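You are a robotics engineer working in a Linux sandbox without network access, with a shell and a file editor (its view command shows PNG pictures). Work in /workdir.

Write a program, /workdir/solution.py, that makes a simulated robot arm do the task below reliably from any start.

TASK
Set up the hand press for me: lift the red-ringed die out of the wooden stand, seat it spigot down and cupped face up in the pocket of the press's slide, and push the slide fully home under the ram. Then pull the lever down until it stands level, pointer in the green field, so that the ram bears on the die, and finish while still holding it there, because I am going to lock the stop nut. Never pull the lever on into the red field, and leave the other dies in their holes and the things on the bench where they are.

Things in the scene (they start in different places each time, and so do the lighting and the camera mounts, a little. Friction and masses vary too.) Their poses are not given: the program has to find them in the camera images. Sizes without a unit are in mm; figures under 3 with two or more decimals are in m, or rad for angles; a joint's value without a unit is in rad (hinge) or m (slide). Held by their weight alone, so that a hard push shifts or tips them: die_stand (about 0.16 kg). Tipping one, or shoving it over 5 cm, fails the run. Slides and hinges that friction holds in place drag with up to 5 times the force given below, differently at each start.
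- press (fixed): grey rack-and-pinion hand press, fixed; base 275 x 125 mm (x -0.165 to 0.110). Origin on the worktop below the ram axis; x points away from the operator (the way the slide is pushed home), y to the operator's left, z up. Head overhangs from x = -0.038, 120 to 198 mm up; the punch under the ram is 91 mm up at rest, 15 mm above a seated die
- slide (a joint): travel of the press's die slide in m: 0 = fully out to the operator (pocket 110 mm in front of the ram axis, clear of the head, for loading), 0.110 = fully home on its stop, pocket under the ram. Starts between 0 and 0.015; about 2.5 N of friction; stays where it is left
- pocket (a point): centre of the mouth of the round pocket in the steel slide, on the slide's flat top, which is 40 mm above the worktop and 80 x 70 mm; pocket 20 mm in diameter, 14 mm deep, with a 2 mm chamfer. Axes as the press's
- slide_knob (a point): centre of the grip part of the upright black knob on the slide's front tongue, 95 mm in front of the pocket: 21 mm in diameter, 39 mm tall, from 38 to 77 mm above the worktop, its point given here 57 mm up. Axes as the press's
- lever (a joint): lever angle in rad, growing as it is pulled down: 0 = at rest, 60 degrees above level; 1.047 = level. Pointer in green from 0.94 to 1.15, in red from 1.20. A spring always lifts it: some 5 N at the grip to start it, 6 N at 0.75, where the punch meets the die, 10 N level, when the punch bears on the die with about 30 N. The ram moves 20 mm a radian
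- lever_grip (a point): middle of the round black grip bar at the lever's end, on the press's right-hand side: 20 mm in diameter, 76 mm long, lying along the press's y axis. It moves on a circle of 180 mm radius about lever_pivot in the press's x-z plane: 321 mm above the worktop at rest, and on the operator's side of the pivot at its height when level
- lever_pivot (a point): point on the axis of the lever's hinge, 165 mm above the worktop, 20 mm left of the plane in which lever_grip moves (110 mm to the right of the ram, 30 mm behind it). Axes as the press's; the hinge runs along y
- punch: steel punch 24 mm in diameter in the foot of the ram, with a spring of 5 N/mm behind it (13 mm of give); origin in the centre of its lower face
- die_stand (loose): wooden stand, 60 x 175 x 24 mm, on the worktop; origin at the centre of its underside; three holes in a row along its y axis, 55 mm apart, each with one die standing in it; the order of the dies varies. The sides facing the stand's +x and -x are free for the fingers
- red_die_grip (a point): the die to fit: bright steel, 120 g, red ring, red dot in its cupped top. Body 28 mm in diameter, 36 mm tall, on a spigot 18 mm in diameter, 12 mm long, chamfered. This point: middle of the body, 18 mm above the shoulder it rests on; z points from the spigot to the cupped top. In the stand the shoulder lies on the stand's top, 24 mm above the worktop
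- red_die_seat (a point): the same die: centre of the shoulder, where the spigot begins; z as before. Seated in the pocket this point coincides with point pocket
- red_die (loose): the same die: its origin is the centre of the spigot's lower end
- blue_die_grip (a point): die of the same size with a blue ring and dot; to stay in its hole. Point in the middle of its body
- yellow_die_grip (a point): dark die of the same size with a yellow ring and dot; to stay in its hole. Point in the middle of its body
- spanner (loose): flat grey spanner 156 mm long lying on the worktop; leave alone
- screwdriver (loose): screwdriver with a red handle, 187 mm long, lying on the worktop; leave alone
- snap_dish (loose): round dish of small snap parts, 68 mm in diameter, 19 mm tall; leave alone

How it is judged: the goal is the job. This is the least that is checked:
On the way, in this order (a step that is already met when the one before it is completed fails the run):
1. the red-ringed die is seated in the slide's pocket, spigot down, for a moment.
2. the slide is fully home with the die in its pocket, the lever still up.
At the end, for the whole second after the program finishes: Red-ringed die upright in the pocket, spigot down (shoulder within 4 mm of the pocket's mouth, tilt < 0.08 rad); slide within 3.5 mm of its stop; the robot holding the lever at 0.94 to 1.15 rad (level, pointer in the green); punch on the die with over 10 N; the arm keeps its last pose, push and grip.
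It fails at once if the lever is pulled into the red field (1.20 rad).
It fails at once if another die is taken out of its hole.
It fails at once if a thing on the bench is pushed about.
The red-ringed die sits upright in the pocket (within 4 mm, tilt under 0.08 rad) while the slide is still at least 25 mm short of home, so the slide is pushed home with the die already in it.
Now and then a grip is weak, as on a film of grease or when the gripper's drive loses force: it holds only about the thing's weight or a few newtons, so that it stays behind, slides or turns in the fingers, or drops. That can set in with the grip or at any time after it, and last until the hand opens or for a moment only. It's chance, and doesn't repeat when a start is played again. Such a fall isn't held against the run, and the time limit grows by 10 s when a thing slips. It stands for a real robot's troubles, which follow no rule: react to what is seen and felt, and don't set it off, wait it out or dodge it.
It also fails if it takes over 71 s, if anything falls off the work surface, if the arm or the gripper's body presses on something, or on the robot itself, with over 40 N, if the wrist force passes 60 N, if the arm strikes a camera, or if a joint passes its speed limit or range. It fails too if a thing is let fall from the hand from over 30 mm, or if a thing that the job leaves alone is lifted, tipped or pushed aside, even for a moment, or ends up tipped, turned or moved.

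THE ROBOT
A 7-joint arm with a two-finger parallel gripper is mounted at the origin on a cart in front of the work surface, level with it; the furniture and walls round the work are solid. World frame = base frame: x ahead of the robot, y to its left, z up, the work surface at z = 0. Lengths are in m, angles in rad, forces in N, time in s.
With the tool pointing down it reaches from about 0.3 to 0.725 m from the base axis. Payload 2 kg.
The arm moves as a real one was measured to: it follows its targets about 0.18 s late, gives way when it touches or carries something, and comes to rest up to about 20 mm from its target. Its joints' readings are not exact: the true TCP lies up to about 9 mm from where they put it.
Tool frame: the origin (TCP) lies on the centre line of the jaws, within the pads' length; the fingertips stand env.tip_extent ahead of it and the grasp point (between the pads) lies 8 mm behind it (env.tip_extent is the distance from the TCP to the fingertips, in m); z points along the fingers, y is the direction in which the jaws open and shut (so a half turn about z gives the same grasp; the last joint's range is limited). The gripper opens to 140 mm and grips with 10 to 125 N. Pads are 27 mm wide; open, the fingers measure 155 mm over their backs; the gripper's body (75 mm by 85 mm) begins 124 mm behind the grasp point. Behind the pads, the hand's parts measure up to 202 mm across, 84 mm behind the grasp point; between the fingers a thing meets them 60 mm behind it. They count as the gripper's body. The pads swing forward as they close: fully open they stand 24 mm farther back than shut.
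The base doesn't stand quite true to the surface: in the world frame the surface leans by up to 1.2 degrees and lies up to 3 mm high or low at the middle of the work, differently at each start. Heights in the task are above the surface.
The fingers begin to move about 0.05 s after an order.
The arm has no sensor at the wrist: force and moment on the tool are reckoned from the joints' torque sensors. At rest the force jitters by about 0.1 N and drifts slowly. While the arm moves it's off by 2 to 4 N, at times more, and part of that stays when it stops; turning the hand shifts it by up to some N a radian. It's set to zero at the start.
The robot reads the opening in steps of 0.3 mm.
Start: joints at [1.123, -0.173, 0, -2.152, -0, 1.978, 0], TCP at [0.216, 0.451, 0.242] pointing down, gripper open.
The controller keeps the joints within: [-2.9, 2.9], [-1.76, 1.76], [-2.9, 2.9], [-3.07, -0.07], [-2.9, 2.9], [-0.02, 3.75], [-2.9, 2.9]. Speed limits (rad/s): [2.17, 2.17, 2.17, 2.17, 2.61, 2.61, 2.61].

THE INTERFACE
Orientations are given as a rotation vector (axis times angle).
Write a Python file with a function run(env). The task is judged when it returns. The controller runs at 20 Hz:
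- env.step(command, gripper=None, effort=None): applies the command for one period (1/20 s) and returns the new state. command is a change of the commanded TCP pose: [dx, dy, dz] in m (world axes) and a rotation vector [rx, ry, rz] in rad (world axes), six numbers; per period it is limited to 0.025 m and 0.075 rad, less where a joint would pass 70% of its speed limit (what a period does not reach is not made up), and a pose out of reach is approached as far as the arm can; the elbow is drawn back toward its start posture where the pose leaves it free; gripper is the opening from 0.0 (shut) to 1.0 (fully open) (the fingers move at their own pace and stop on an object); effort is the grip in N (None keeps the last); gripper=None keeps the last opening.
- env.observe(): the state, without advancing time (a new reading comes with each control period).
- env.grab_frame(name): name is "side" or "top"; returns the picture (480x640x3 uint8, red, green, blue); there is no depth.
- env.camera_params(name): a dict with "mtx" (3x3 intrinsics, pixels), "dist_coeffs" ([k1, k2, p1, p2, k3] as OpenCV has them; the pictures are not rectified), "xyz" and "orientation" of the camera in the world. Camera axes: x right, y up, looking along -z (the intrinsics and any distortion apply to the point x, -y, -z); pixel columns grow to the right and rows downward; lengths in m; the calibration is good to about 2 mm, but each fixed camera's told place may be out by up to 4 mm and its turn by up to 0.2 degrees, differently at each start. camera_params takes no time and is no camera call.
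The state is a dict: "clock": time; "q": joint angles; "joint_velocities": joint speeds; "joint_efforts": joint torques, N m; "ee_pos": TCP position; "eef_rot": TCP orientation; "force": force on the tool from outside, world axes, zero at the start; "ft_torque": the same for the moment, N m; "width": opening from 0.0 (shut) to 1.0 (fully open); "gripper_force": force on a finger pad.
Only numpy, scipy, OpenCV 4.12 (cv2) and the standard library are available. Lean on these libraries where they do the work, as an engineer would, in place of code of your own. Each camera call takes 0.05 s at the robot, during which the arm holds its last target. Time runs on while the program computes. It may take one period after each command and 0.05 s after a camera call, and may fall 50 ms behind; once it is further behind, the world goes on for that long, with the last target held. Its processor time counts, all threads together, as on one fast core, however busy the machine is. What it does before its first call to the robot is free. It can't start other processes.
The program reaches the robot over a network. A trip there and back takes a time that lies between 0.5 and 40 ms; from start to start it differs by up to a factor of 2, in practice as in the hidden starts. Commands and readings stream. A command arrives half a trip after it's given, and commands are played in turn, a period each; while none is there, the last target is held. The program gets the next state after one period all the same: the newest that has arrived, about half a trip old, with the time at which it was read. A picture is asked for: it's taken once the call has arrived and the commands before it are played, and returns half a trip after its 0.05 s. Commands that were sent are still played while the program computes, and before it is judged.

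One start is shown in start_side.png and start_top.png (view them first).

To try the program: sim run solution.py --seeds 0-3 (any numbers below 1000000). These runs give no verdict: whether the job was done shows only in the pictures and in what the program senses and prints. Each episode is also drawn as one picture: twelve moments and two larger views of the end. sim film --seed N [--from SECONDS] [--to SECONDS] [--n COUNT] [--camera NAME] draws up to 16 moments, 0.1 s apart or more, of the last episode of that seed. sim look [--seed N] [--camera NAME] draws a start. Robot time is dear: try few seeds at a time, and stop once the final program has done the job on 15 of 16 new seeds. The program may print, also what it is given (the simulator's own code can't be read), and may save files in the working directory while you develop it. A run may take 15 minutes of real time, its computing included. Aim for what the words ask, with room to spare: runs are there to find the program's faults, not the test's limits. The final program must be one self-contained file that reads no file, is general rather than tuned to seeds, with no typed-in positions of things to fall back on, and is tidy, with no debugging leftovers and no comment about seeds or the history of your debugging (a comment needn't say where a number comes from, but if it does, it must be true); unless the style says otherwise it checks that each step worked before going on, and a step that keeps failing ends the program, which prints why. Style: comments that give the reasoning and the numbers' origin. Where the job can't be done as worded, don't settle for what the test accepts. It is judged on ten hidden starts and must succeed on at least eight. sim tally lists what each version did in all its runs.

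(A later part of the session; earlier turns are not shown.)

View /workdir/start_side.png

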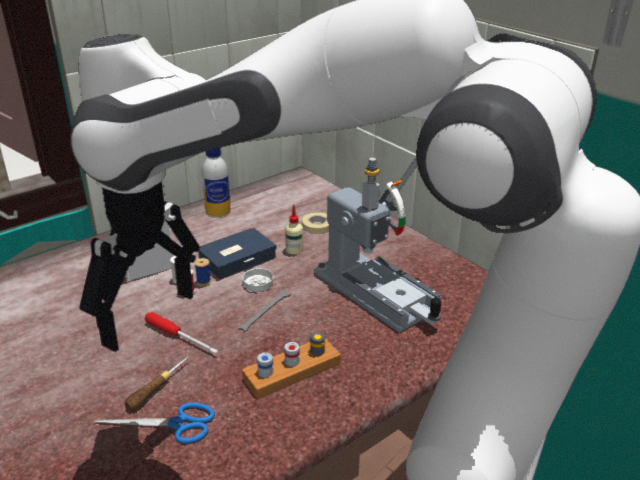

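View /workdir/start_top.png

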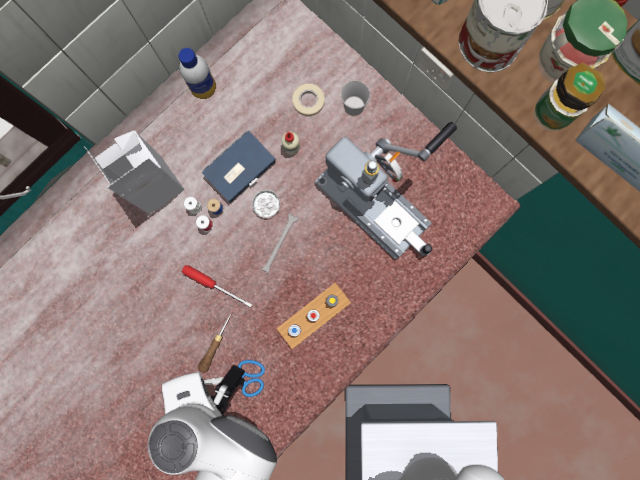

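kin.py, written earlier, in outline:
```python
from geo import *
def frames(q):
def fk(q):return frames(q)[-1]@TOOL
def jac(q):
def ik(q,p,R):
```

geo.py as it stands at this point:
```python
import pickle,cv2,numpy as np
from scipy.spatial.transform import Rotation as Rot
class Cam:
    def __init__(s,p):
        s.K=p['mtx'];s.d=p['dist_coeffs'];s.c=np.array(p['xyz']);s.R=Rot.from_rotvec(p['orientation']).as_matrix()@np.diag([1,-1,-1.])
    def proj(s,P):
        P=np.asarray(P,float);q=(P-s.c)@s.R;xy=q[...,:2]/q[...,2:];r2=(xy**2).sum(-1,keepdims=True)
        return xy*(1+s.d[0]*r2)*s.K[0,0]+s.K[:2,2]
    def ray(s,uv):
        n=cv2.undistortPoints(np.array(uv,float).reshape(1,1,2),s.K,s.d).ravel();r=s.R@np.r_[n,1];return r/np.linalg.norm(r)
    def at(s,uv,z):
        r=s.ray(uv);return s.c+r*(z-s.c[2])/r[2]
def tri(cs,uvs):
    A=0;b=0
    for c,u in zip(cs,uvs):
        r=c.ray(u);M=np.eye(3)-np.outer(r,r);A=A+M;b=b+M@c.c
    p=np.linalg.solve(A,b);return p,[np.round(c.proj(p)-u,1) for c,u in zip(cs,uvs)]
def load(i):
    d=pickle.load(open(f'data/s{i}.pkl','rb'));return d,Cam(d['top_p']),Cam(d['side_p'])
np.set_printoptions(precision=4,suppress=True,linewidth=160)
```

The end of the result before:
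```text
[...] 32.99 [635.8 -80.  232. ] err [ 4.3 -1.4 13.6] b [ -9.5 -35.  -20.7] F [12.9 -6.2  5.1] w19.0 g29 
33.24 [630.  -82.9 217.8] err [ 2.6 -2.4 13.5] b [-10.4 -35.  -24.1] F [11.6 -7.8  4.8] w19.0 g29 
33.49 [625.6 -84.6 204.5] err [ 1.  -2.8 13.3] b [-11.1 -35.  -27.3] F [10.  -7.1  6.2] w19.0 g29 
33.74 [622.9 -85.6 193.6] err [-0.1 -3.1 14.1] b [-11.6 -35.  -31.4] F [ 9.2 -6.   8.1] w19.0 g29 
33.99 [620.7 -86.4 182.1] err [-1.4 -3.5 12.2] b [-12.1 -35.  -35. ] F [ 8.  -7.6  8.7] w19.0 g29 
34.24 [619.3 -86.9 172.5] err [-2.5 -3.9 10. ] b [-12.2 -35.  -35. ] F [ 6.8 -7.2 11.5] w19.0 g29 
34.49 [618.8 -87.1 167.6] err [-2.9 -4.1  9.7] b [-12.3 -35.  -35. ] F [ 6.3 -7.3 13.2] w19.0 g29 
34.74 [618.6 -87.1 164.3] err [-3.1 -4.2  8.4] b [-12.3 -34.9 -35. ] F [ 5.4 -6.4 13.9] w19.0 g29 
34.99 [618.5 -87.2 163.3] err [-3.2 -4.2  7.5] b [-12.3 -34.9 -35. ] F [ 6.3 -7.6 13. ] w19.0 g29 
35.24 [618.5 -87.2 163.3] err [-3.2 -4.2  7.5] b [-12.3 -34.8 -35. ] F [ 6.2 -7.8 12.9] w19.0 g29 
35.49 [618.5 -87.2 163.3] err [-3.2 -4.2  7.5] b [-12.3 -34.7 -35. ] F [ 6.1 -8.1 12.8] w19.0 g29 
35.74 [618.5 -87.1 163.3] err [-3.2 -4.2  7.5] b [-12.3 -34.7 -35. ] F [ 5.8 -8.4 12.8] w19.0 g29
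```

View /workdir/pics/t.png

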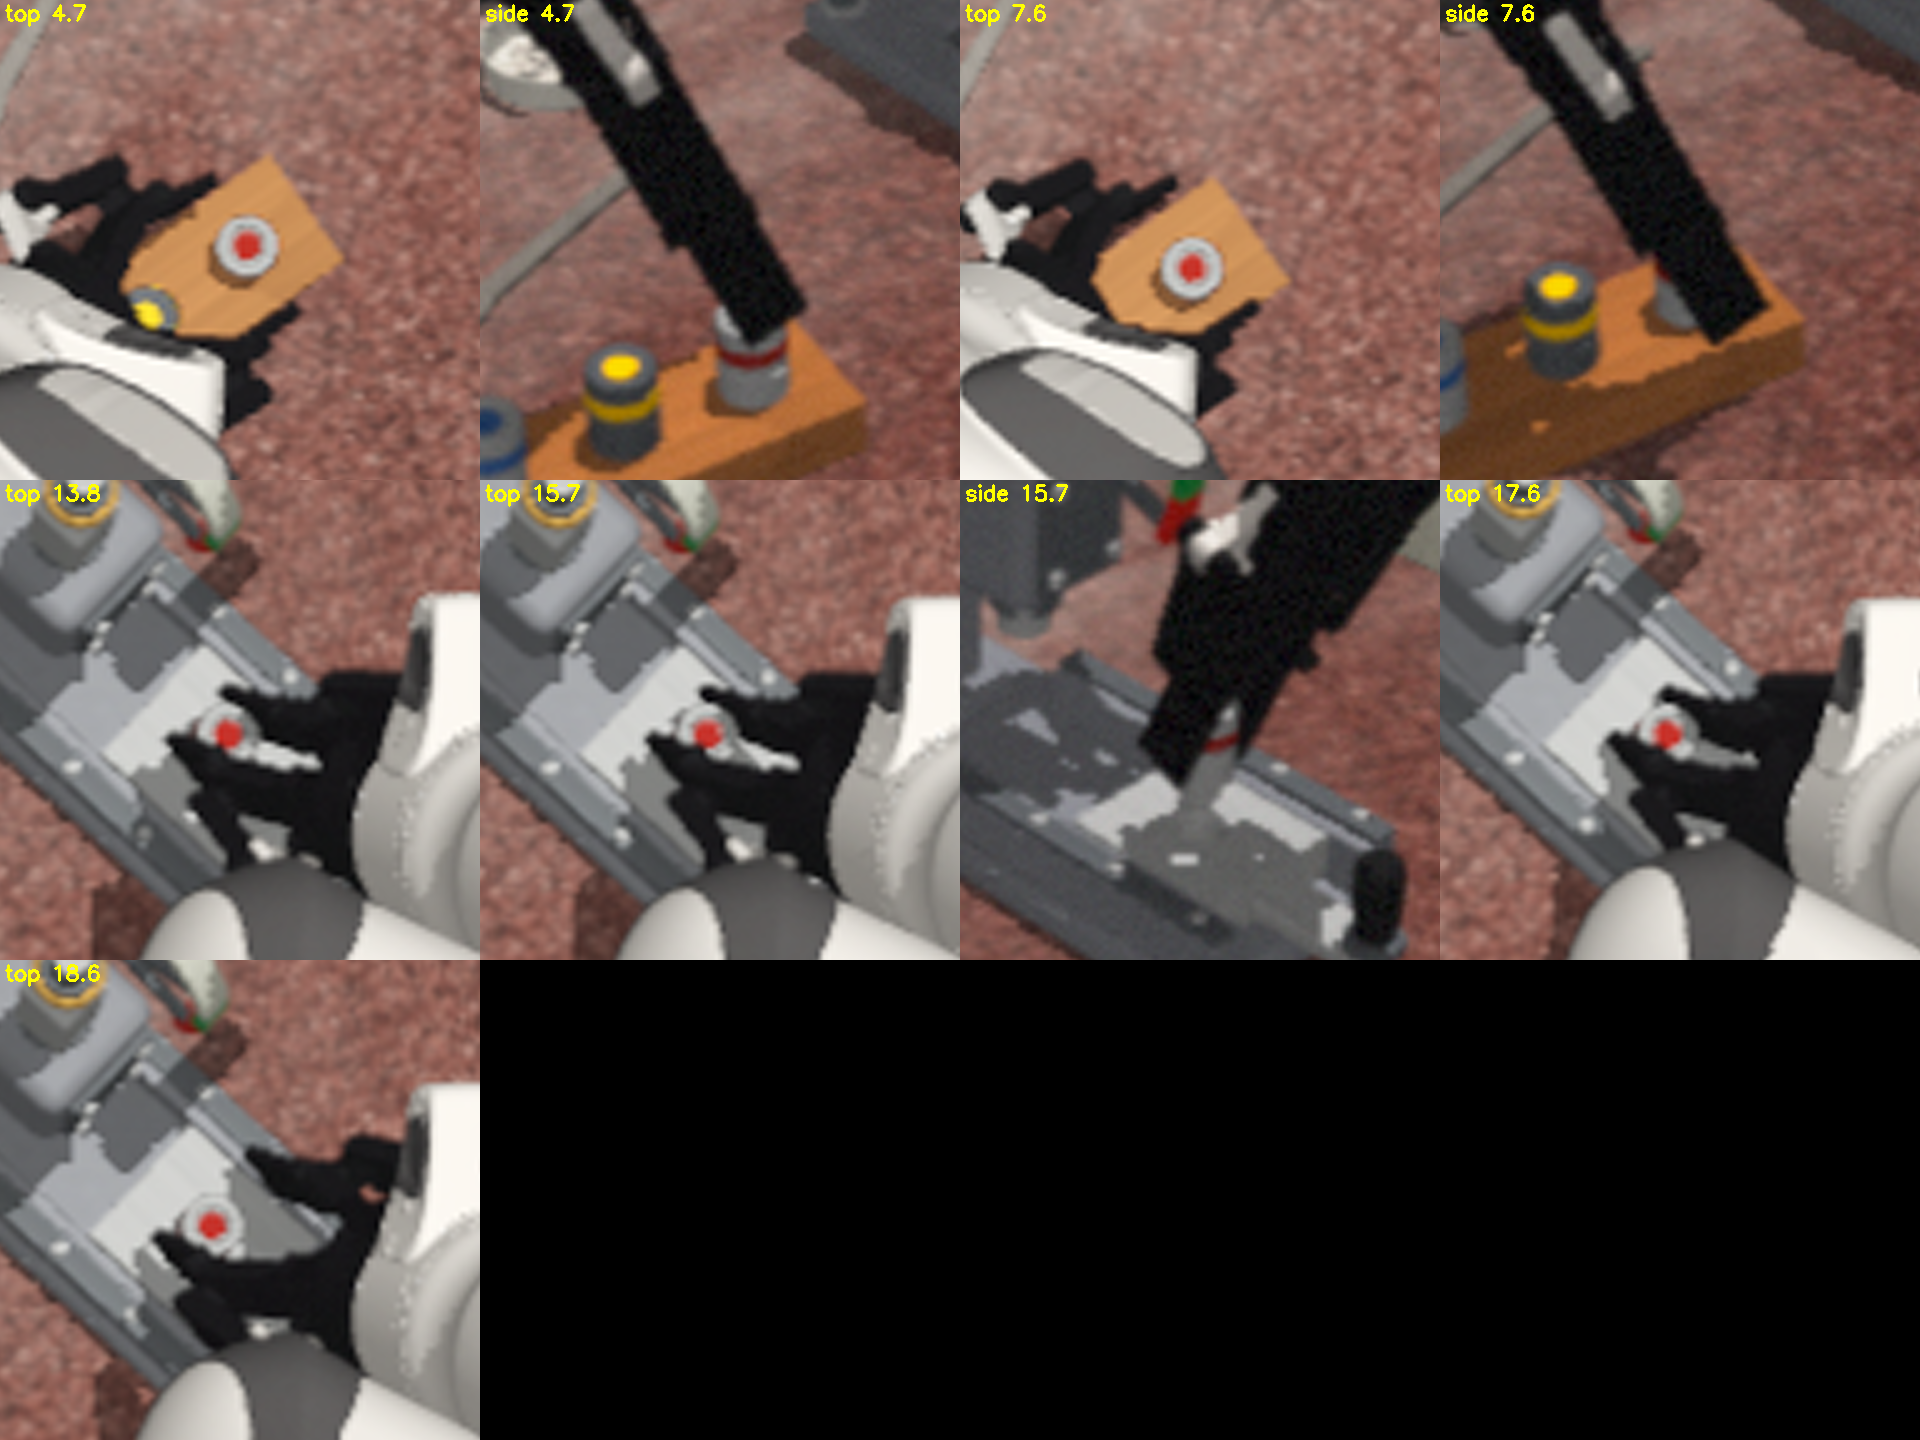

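```bash
cd /workdir; cat > ident.py <<'E'
from kin import *
from scipy.optimize import least_squares
def data(log,first):
    # commanded joints by IK, elbow taken from the reading
    p=np.array([0.2164,0.4505,0.2418]);R=fk(Q0)[:3,:3];p=fk(Q0)[:3,3];Q=[];QC=[];t=[]
    for c,s in log:
        p=p+c[:3];R=Rot.from_rotvec(c[3:]).as_matrix()@R;q=s['q'].copy()
        for _ in range(4):
            T=fk(q);e=np.r_[p-T[:3,3],Rot.from_matrix(R@T[:3,:3].T).as_rotvec()];q=q+np.linalg.pinv(jac(q))@e
        Q.append(s['q']);QC.append(q);t.append(s['clock'])
    return np.array(t),np.array(Q),np.array(QC)
sets=[]
for k in(81365,46338):
    D=pickle.load(open(f'data/r{k}.pkl','rb'));sets.append(data([(l[0],l[2]) for l in D['log'] if l[2]['clock']<9.7],0))
L=pickle.load(open('data/exp.pkl','rb'))['log'];pp=load(0)[0]['s']['ee_pos'];RR=Rot.from_rotvec(load(0)[0]['s']['eef_rot']);lg=[]
for p,r,s in L:
    r=Rot.from_rotvec(r);lg.append((np.r_[p-pp,(r*RR.inv()).as_rotvec()],s));pp,RR=p,r
sets.append(data(lg[:225],0))
pickle.dump(sets,open('data/sets.pkl','wb'))
W,H=1800,260;im=np.full((7*H,W,3),255,'u1')
for n,(t,Q,QC) in enumerate(sets):
  for j in range(7):
    x=n*600+t*50;v=np.gradient(Q[:,j],t);e=np.interp(t-.15,t,QC[:,j])-Q[:,j]
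    cv2.line(im,(0,j*H+H//2),(W,j*H+H//2),(200,200,200))
    cv2.polylines(im,[np.c_[x,j*H+H/2-np.clip(e*4000,-125,125)].astype('i4')],False,(0,0,255));cv2.polylines(im,[np.c_[x,j*H+H/2-np.clip(v*500,-125,125)].astype('i4')],False,(255,0,0))
cv2.imwrite('pics/t.png',im)
E
python3 ident.py
```

View /workdir/pics/t.png

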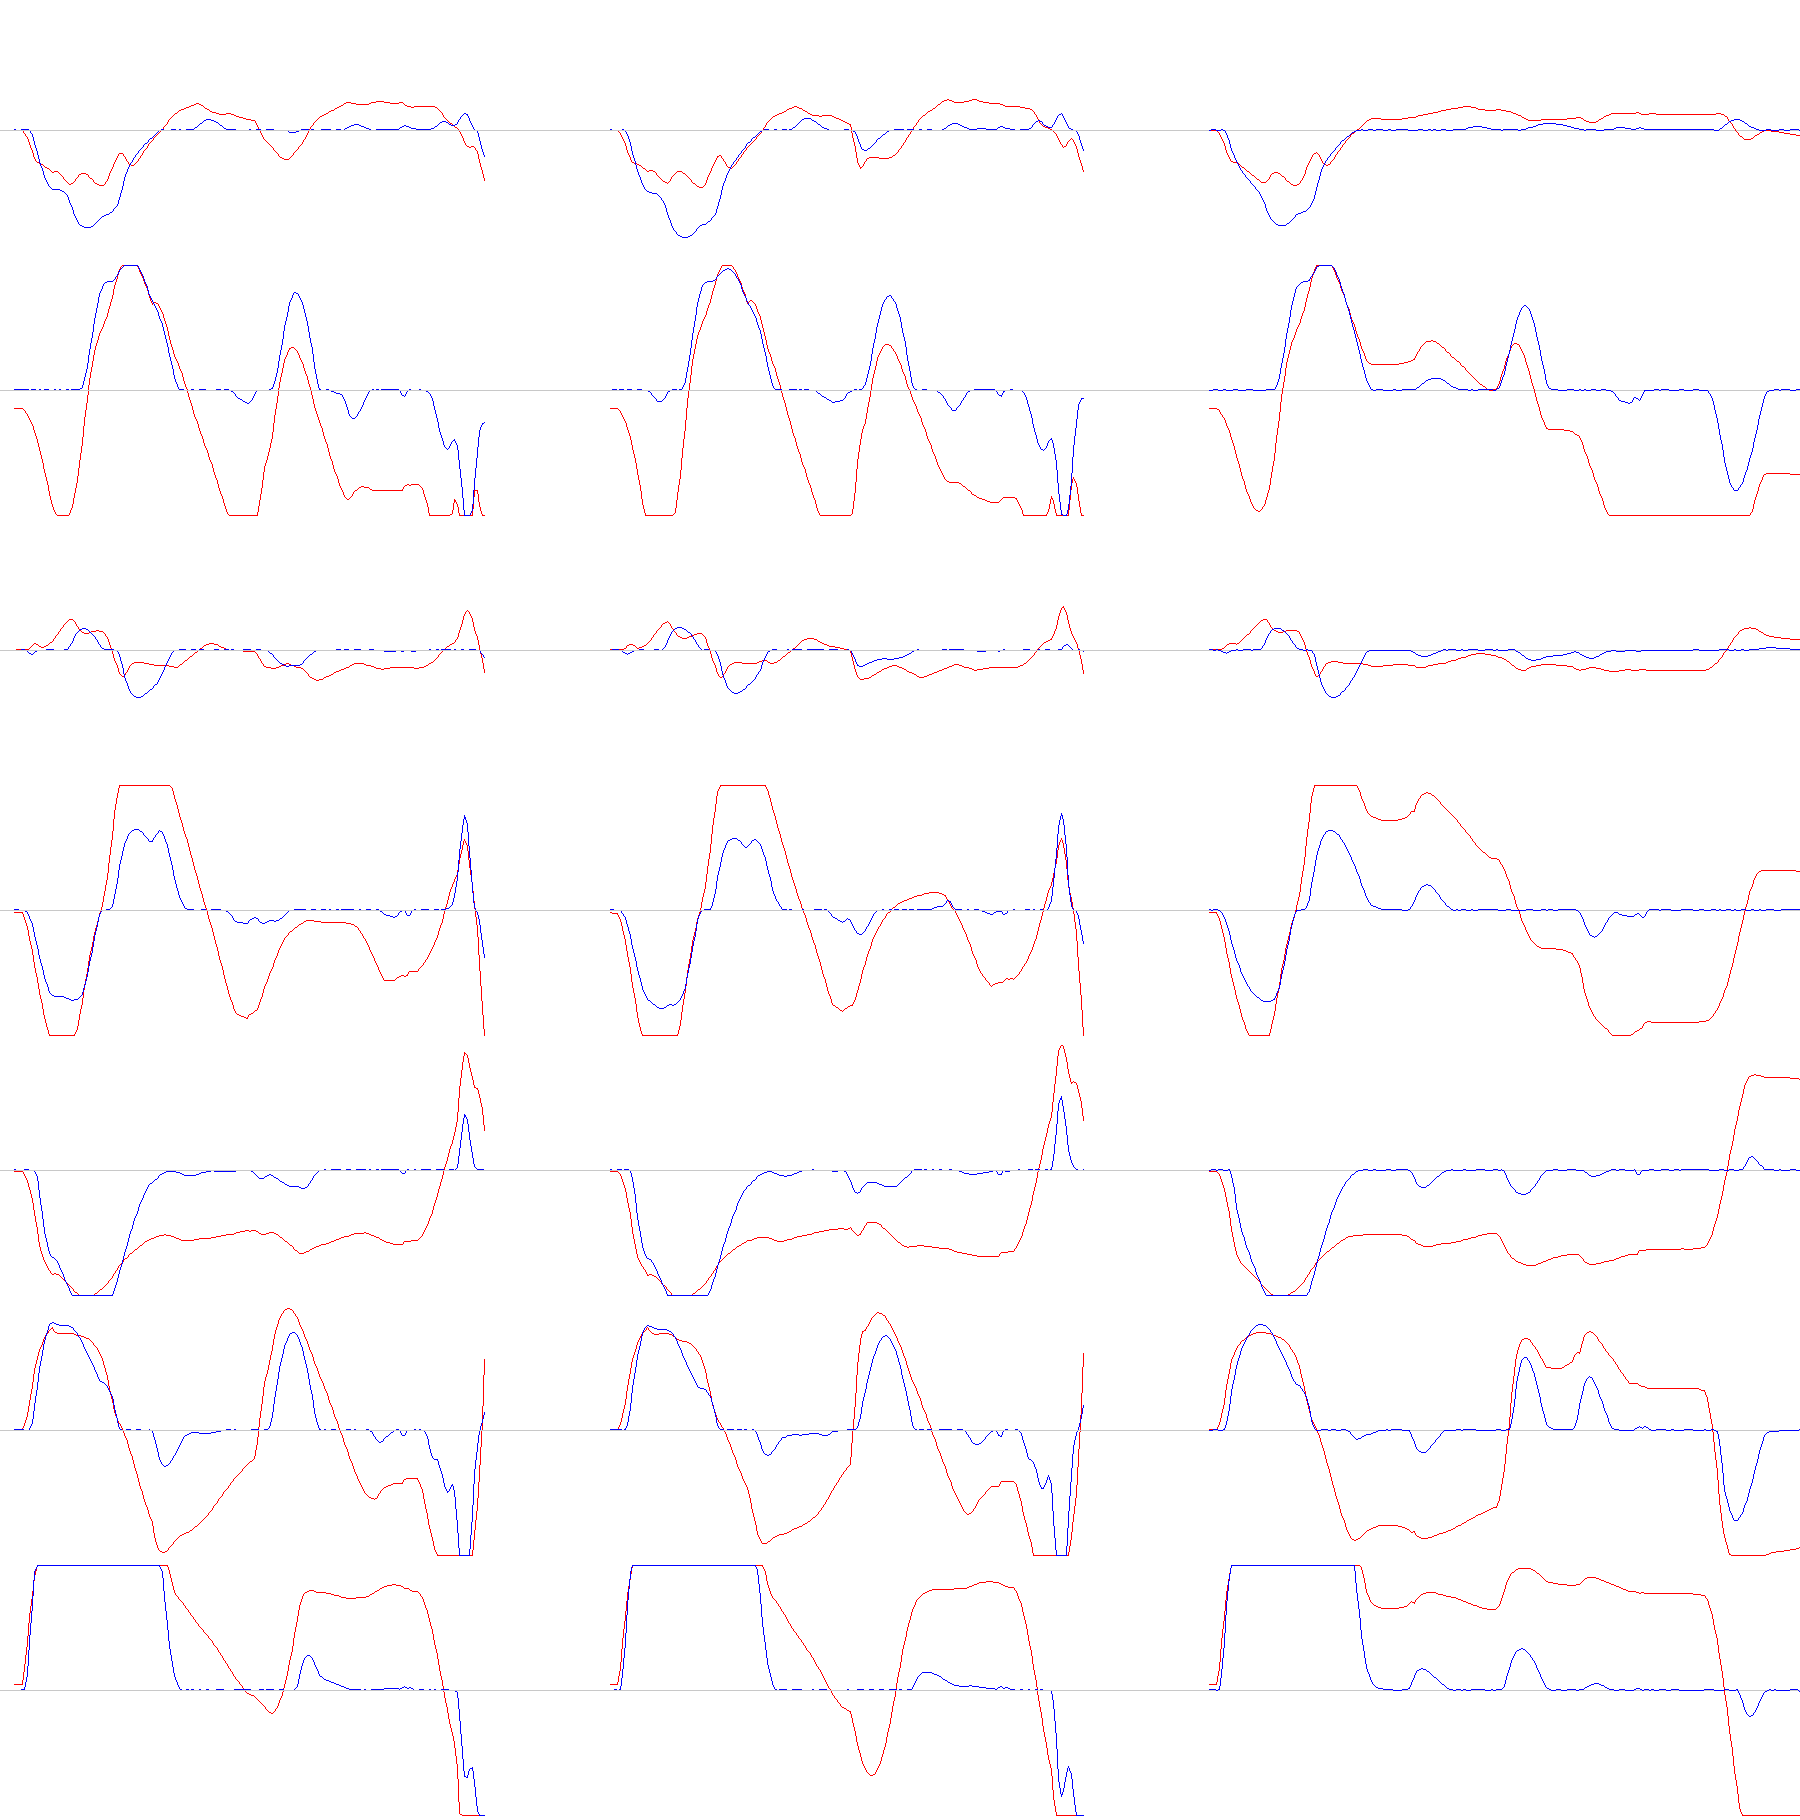

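```bash
cd /workdir; cat > fit.py <<'E'
from geo import *
from scipy.optimize import least_squares
sets=pickle.load(open('data/sets.pkl','rb'))
def sim(x,t,q0,qc):
    m,T,w,b,d=x;h=.005;tt=np.arange(t[0],t[-1]+h,h);u=np.interp(tt-d,t,qc);q=q0;v=0;o=[]
    for c in u:
        o.append(q);vf=(m*v+h*(c-q+b))/(m+h*T);dv=h*w/(m+h*T)
        v=0 if abs(vf)<dv else vf-np.sign(vf)*dv;q+=v*h
    return np.interp(t,tt,o)
X=[]
for j in range(7):
    f=lambda x:np.concatenate([sim(x,t,Q[0,j],QC[:,j])-Q[:,j] for t,Q,QC in sets])
    r=least_squares(f,[.005,.12,.012,0,.05],bounds=([1e-4,.01,0,-.05,-.05],[.1,.5,.06,.05,.2]),x_scale=[.005,.05,.01,.01,.03],diff_step=1e-2,loss='soft_l1',f_scale=.002)
    print(j,r.x,f(r.x).std());X.append(r.x)
np.save('data/X.npy',X)
E
python3 fit.py
```

```text
0 [ 0.0363  0.2301  0.0047  0.0007 -0.05  ] 0.0023845399333423676
1 [ 0.0295  0.29    0.0169  0.0138 -0.05  ] 0.006556766537956438
2 [ 0.0148  0.1402  0.0055 -0.0001 -0.0256] 0.0012286177073156308
3 [ 0.0151  0.1562  0.0203 -0.004   0.08  ] 0.007228860010822158
4 [ 0.0248  0.2042  0.0205 -0.0017 -0.02  ] 0.002095694915520508
5 [0.0037 0.1109 0.0184 0.006  0.1081] 0.004645264211960827
6 [ 0.0186  0.2083  0.0299  0.0051 -0.0017] 0.001704266110193824
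```

```bash
cd /workdir; cat > fit2.py <<'E'
from kin import *
sets=pickle.load(open('data/sets.pkl','rb'))
for d in(0,.025,.05,.075,.1):
  rows=[[] for _ in range(7)]
  for t,Q,QC in sets:
    V=np.gradient(Q,t,axis=0);A=np.gradient(V,t,axis=0);E=np.array([np.interp(t-d,t,QC[:,j]) for j in range(7)]).T-Q
    for i in range(2,len(t)-2):
        if t[i+2]-t[i-2]>.21 or t[i]>7.6:continue
        J=jac(Q[i]);Jp,Jr=J[:3],J[3:]
        for j in range(7):
            if abs(V[i,j])>.012:rows[j].append([E[i,j],(Jp.T@Jp@E[i])[j],(Jr.T@Jr@E[i])[j],V[i,j],(Jp.T@Jp@V[i])[j],(Jr.T@Jr@V[i])[j],np.sign(V[i,j]),1,A[i,j],(Jp.T@Jp@A[i])[j]])
  print('delay',d)
  for j in(0,1,3,4,5):
    M=np.array(rows[j]);o=[]
    for kx,kr in((0,0),(100,4),(400,15),(750,15),(2000,40)):
        y=M[:,0]*[40,30,50,25,35,25,10][j]+kx*M[:,1]+kr*M[:,2];B=M[:,3:];c=np.linalg.lstsq(B,y,rcond=None)[0];o.append(round((y-B@c).std()/y.std(),3))
        if kx==400:cc=c
    print(j,np.array(o),cc)
E
python3 fit2.py
```

```text
delay 0
0 [0.113 0.062 0.055 0.057 0.06 ] [ 2.9452 57.2299  4.9032  0.4982 -0.9615  0.5953 12.68  ]
1 [0.14  0.076 0.092 0.114 0.138] [ 3.8394 75.7657  0.7946  0.9656 -1.8661  1.7633  8.397 ]
3 [0.122 0.084 0.062 0.062 0.069] [10.2542 45.8343  0.1846  1.1725  1.3149  1.1633  7.1461]
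4 [0.096 0.077 0.071 0.076 0.095] [ 3.3779 86.7027  2.321   0.6908 -0.6908  0.6017  7.1493]
5 [0.098 0.079 0.18  0.272 0.297] [  3.8745 104.2665  -2.4      0.8961   0.132    0.0371  10.0614]
delay 0.025
0 [0.121 0.059 0.051 0.054 0.058] [ 0.7618 55.8486  4.2017  0.4913 -0.9373  0.4174 10.7922]
1 [0.141 0.07  0.09  0.115 0.141] [ 3.518  69.2974  0.9452  0.9705 -1.9362  1.4924  7.6101]
3 [0.122 0.081 0.056 0.057 0.065] [ 9.2788 41.9017  0.7371  1.1527  1.3462  0.9783  6.5894]
4 [0.104 0.08  0.07  0.078 0.101] [ 2.6509 78.0789  2.1168  0.6891 -0.6891  0.4026  6.3406]
5 [0.102 0.08  0.181 0.279 0.308] [ 3.49   96.1914 -2.8014  0.881   0.1259 -0.0325  8.8965]
delay 0.05
0 [0.134 0.056 0.048 0.051 0.058] [-1.4215 54.4674  3.5002  0.4844 -0.9131  0.2395  8.9045]
1 [0.144 0.066 0.092 0.118 0.147] [ 3.1965 62.8291  1.0958  0.9755 -2.0062  1.2215  6.8232]
3 [0.124 0.079 0.055 0.055 0.066] [ 8.3033 37.969   1.2895  1.1328  1.3775  0.7933  6.0326]
4 [0.116 0.087 0.073 0.085 0.113] [ 1.9238 69.4552  1.9125  0.6873 -0.6873  0.2035  5.5319]
5 [0.106 0.083 0.183 0.288 0.322] [ 3.1054 88.1163 -3.2028  0.8659  0.1198 -0.1021  7.7317]
delay 0.075
0 [0.151 0.057 0.048 0.054 0.063] [-3.3071 52.1712  2.805   0.4737 -0.8923  0.1793  7.3109]
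1 [0.15  0.066 0.097 0.126 0.158] [ 2.7278 55.7874  1.0809  0.9808 -2.0664  0.9801  6.2114]
3 [0.129 0.08  0.057 0.059 0.073] [ 7.4204 32.9665  1.8336  1.1185  1.3926  0.6254  5.3842]
4 [0.135 0.102 0.082 0.098 0.131] [ 1.1396 61.4214  1.7128  0.6855 -0.6855  0.044   4.7419]
5 [0.112 0.087 0.187 0.299 0.339] [ 2.6521 79.5153 -3.5677  0.8513  0.1154 -0.1577  6.6989]
delay 0.1
0 [0.178 0.062 0.053 0.062 0.075] [-5.1928 49.8751  2.1099  0.4629 -0.8715  0.1191  5.7173]
1 [0.159 0.07  0.107 0.139 0.172] [ 2.259  48.7458  1.0659  0.9861 -2.1265  0.7387  5.5996]
3 [0.136 0.085 0.064 0.068 0.085] [ 6.5374 27.9639  2.3777  1.1042  1.4077  0.4575  4.7358]
4 [0.167 0.128 0.105 0.125 0.164] [ 0.3554 53.3877  1.513   0.6836 -0.6836 -0.1155  3.9519]
5 [0.121 0.093 0.191 0.311 0.36 ] [ 2.1988 70.9144 -3.9327  0.8366  0.111  -0.2134  5.6662]
```

```bash
cd /workdir; cat > sur.py <<'E'
from kin import *
MS=[4.97,.65,3.23,3.59,1.23,1.67,.74,1.1];CM=[[0,0,-.05],[0,-.03,0],[.028,.039,-.067],[-.053,.104,.027],[-.012,.041,-.038],[.06,-.014,-.01],[.01,0,.06],[0,0,.18]]
def mass(q):
    F=frames(q);M=np.zeros((7,7))
    for k,(m,c) in enumerate(zip(MS,CM)):
        i=min(k,6);p=F[i][:3,:3]@c+F[i][:3,3];Z=np.array([f[:3,2] for f in F[:i+1]]);Jv=np.cross(Z,p-np.array([f[:3,3] for f in F[:i+1]]))
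        M[:i+1,:i+1]+=m*Jv@Jv.T+.005*m*Z@Z.T
    return M
KQ=np.array([40,30,50,25,35,25,10.]);KD=np.array([4,6,5,5,3,2,1.])
def mats(x,J,M):
    kx,kr,dx,dr,arm,ds,gm=x[:7];Jp,Jr=J[:3],J[3:]
    return np.diag(KQ)+kx*Jp.T@Jp+kr*Jr.T@Jr,np.diag(KD*ds)+dx*Jp.T@Jp+dr*Jr.T@Jr,M+arm*np.eye(7),-gm*Jp[2]
def adv(q,v,lam,qc,K,D,M,g,f,h,ext=0):
    A=np.linalg.inv(M+h*D);vf=A@(M@v+h*(K@(qc-q)+g+ext));A=A*h;v=vf+A@lam
    for _ in range(4):
        for j in range(7):
            n=min(max(lam[j]-v[j]/A[j,j],-f[j]),f[j]);v=v+A[:,j]*(n-lam[j]);lam[j]=n
    return q+v*h,v
if __name__=='__main__':
    from scipy.optimize import least_squares
    sets=[(t[t<tm],Q[t<tm],QC[t<tm]) for (t,Q,QC),tm in zip(pickle.load(open('data/sets.pkl','rb')),(7.8,7.8,8.5))]
    pre=[[(jac(q),mass(q)) for q in Q] for t,Q,QC in sets]
    def res(x):
        o=[]
        for (t,Q,QC),P in zip(sets,pre):
            h=.0125;tt=np.arange(t[0],t[-1]+h,h);U=np.array([np.interp(tt-x[7],t,QC[:,j]) for j in range(7)]).T;q=Q[0];v=np.zeros(7);lam=np.zeros(7);R=[];Ms=[mats(x,*p) for p in P]
            for u,i in zip(U,np.minimum(np.searchsorted(t,tt),len(t)-1)):R.append(q);q,v=adv(q,v,lam,u,*Ms[i],x[8:15],h,x[15:22])
            R=np.array(R);E=np.array([np.interp(t,tt,R[:,j]) for j in range(7)]).T-Q
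            o+=[E.ravel(),3*np.array([p[0][:3]@e for p,e in zip(P,E)]).ravel()]
        return np.concatenate(o)
    x0=np.array([300,10,40,2,.1,1,2,.04,.5,1,.5,1.15,.7,.87,.4]+[.01]*7)
    r=least_squares(res,x0,x_scale=np.r_[x0[:15],[.3]*7],diff_step=1e-2,max_nfev=14,loss='soft_l1',f_scale=.003);print(r.x,r.fun.std(),res(x0).std());np.save('data/X.npy',r.x)
E
time OMP_NUM_THREADS=1 python3 sur.py
```

```text
[204.9151  12.3902  17.7893   1.9064   0.0568   1.0405  -1.5824   0.0823   0.3734   0.7719   0.3478   0.6807   2.51     0.6552   0.7059   0.5245   2.115
   0.6118  -1.4877  -1.3003  -0.0917   0.3088] 0.0022591957241332845 0.00819349844969621

real	1m18.655s
user	1m17.485s
sys	0m0.246s
```

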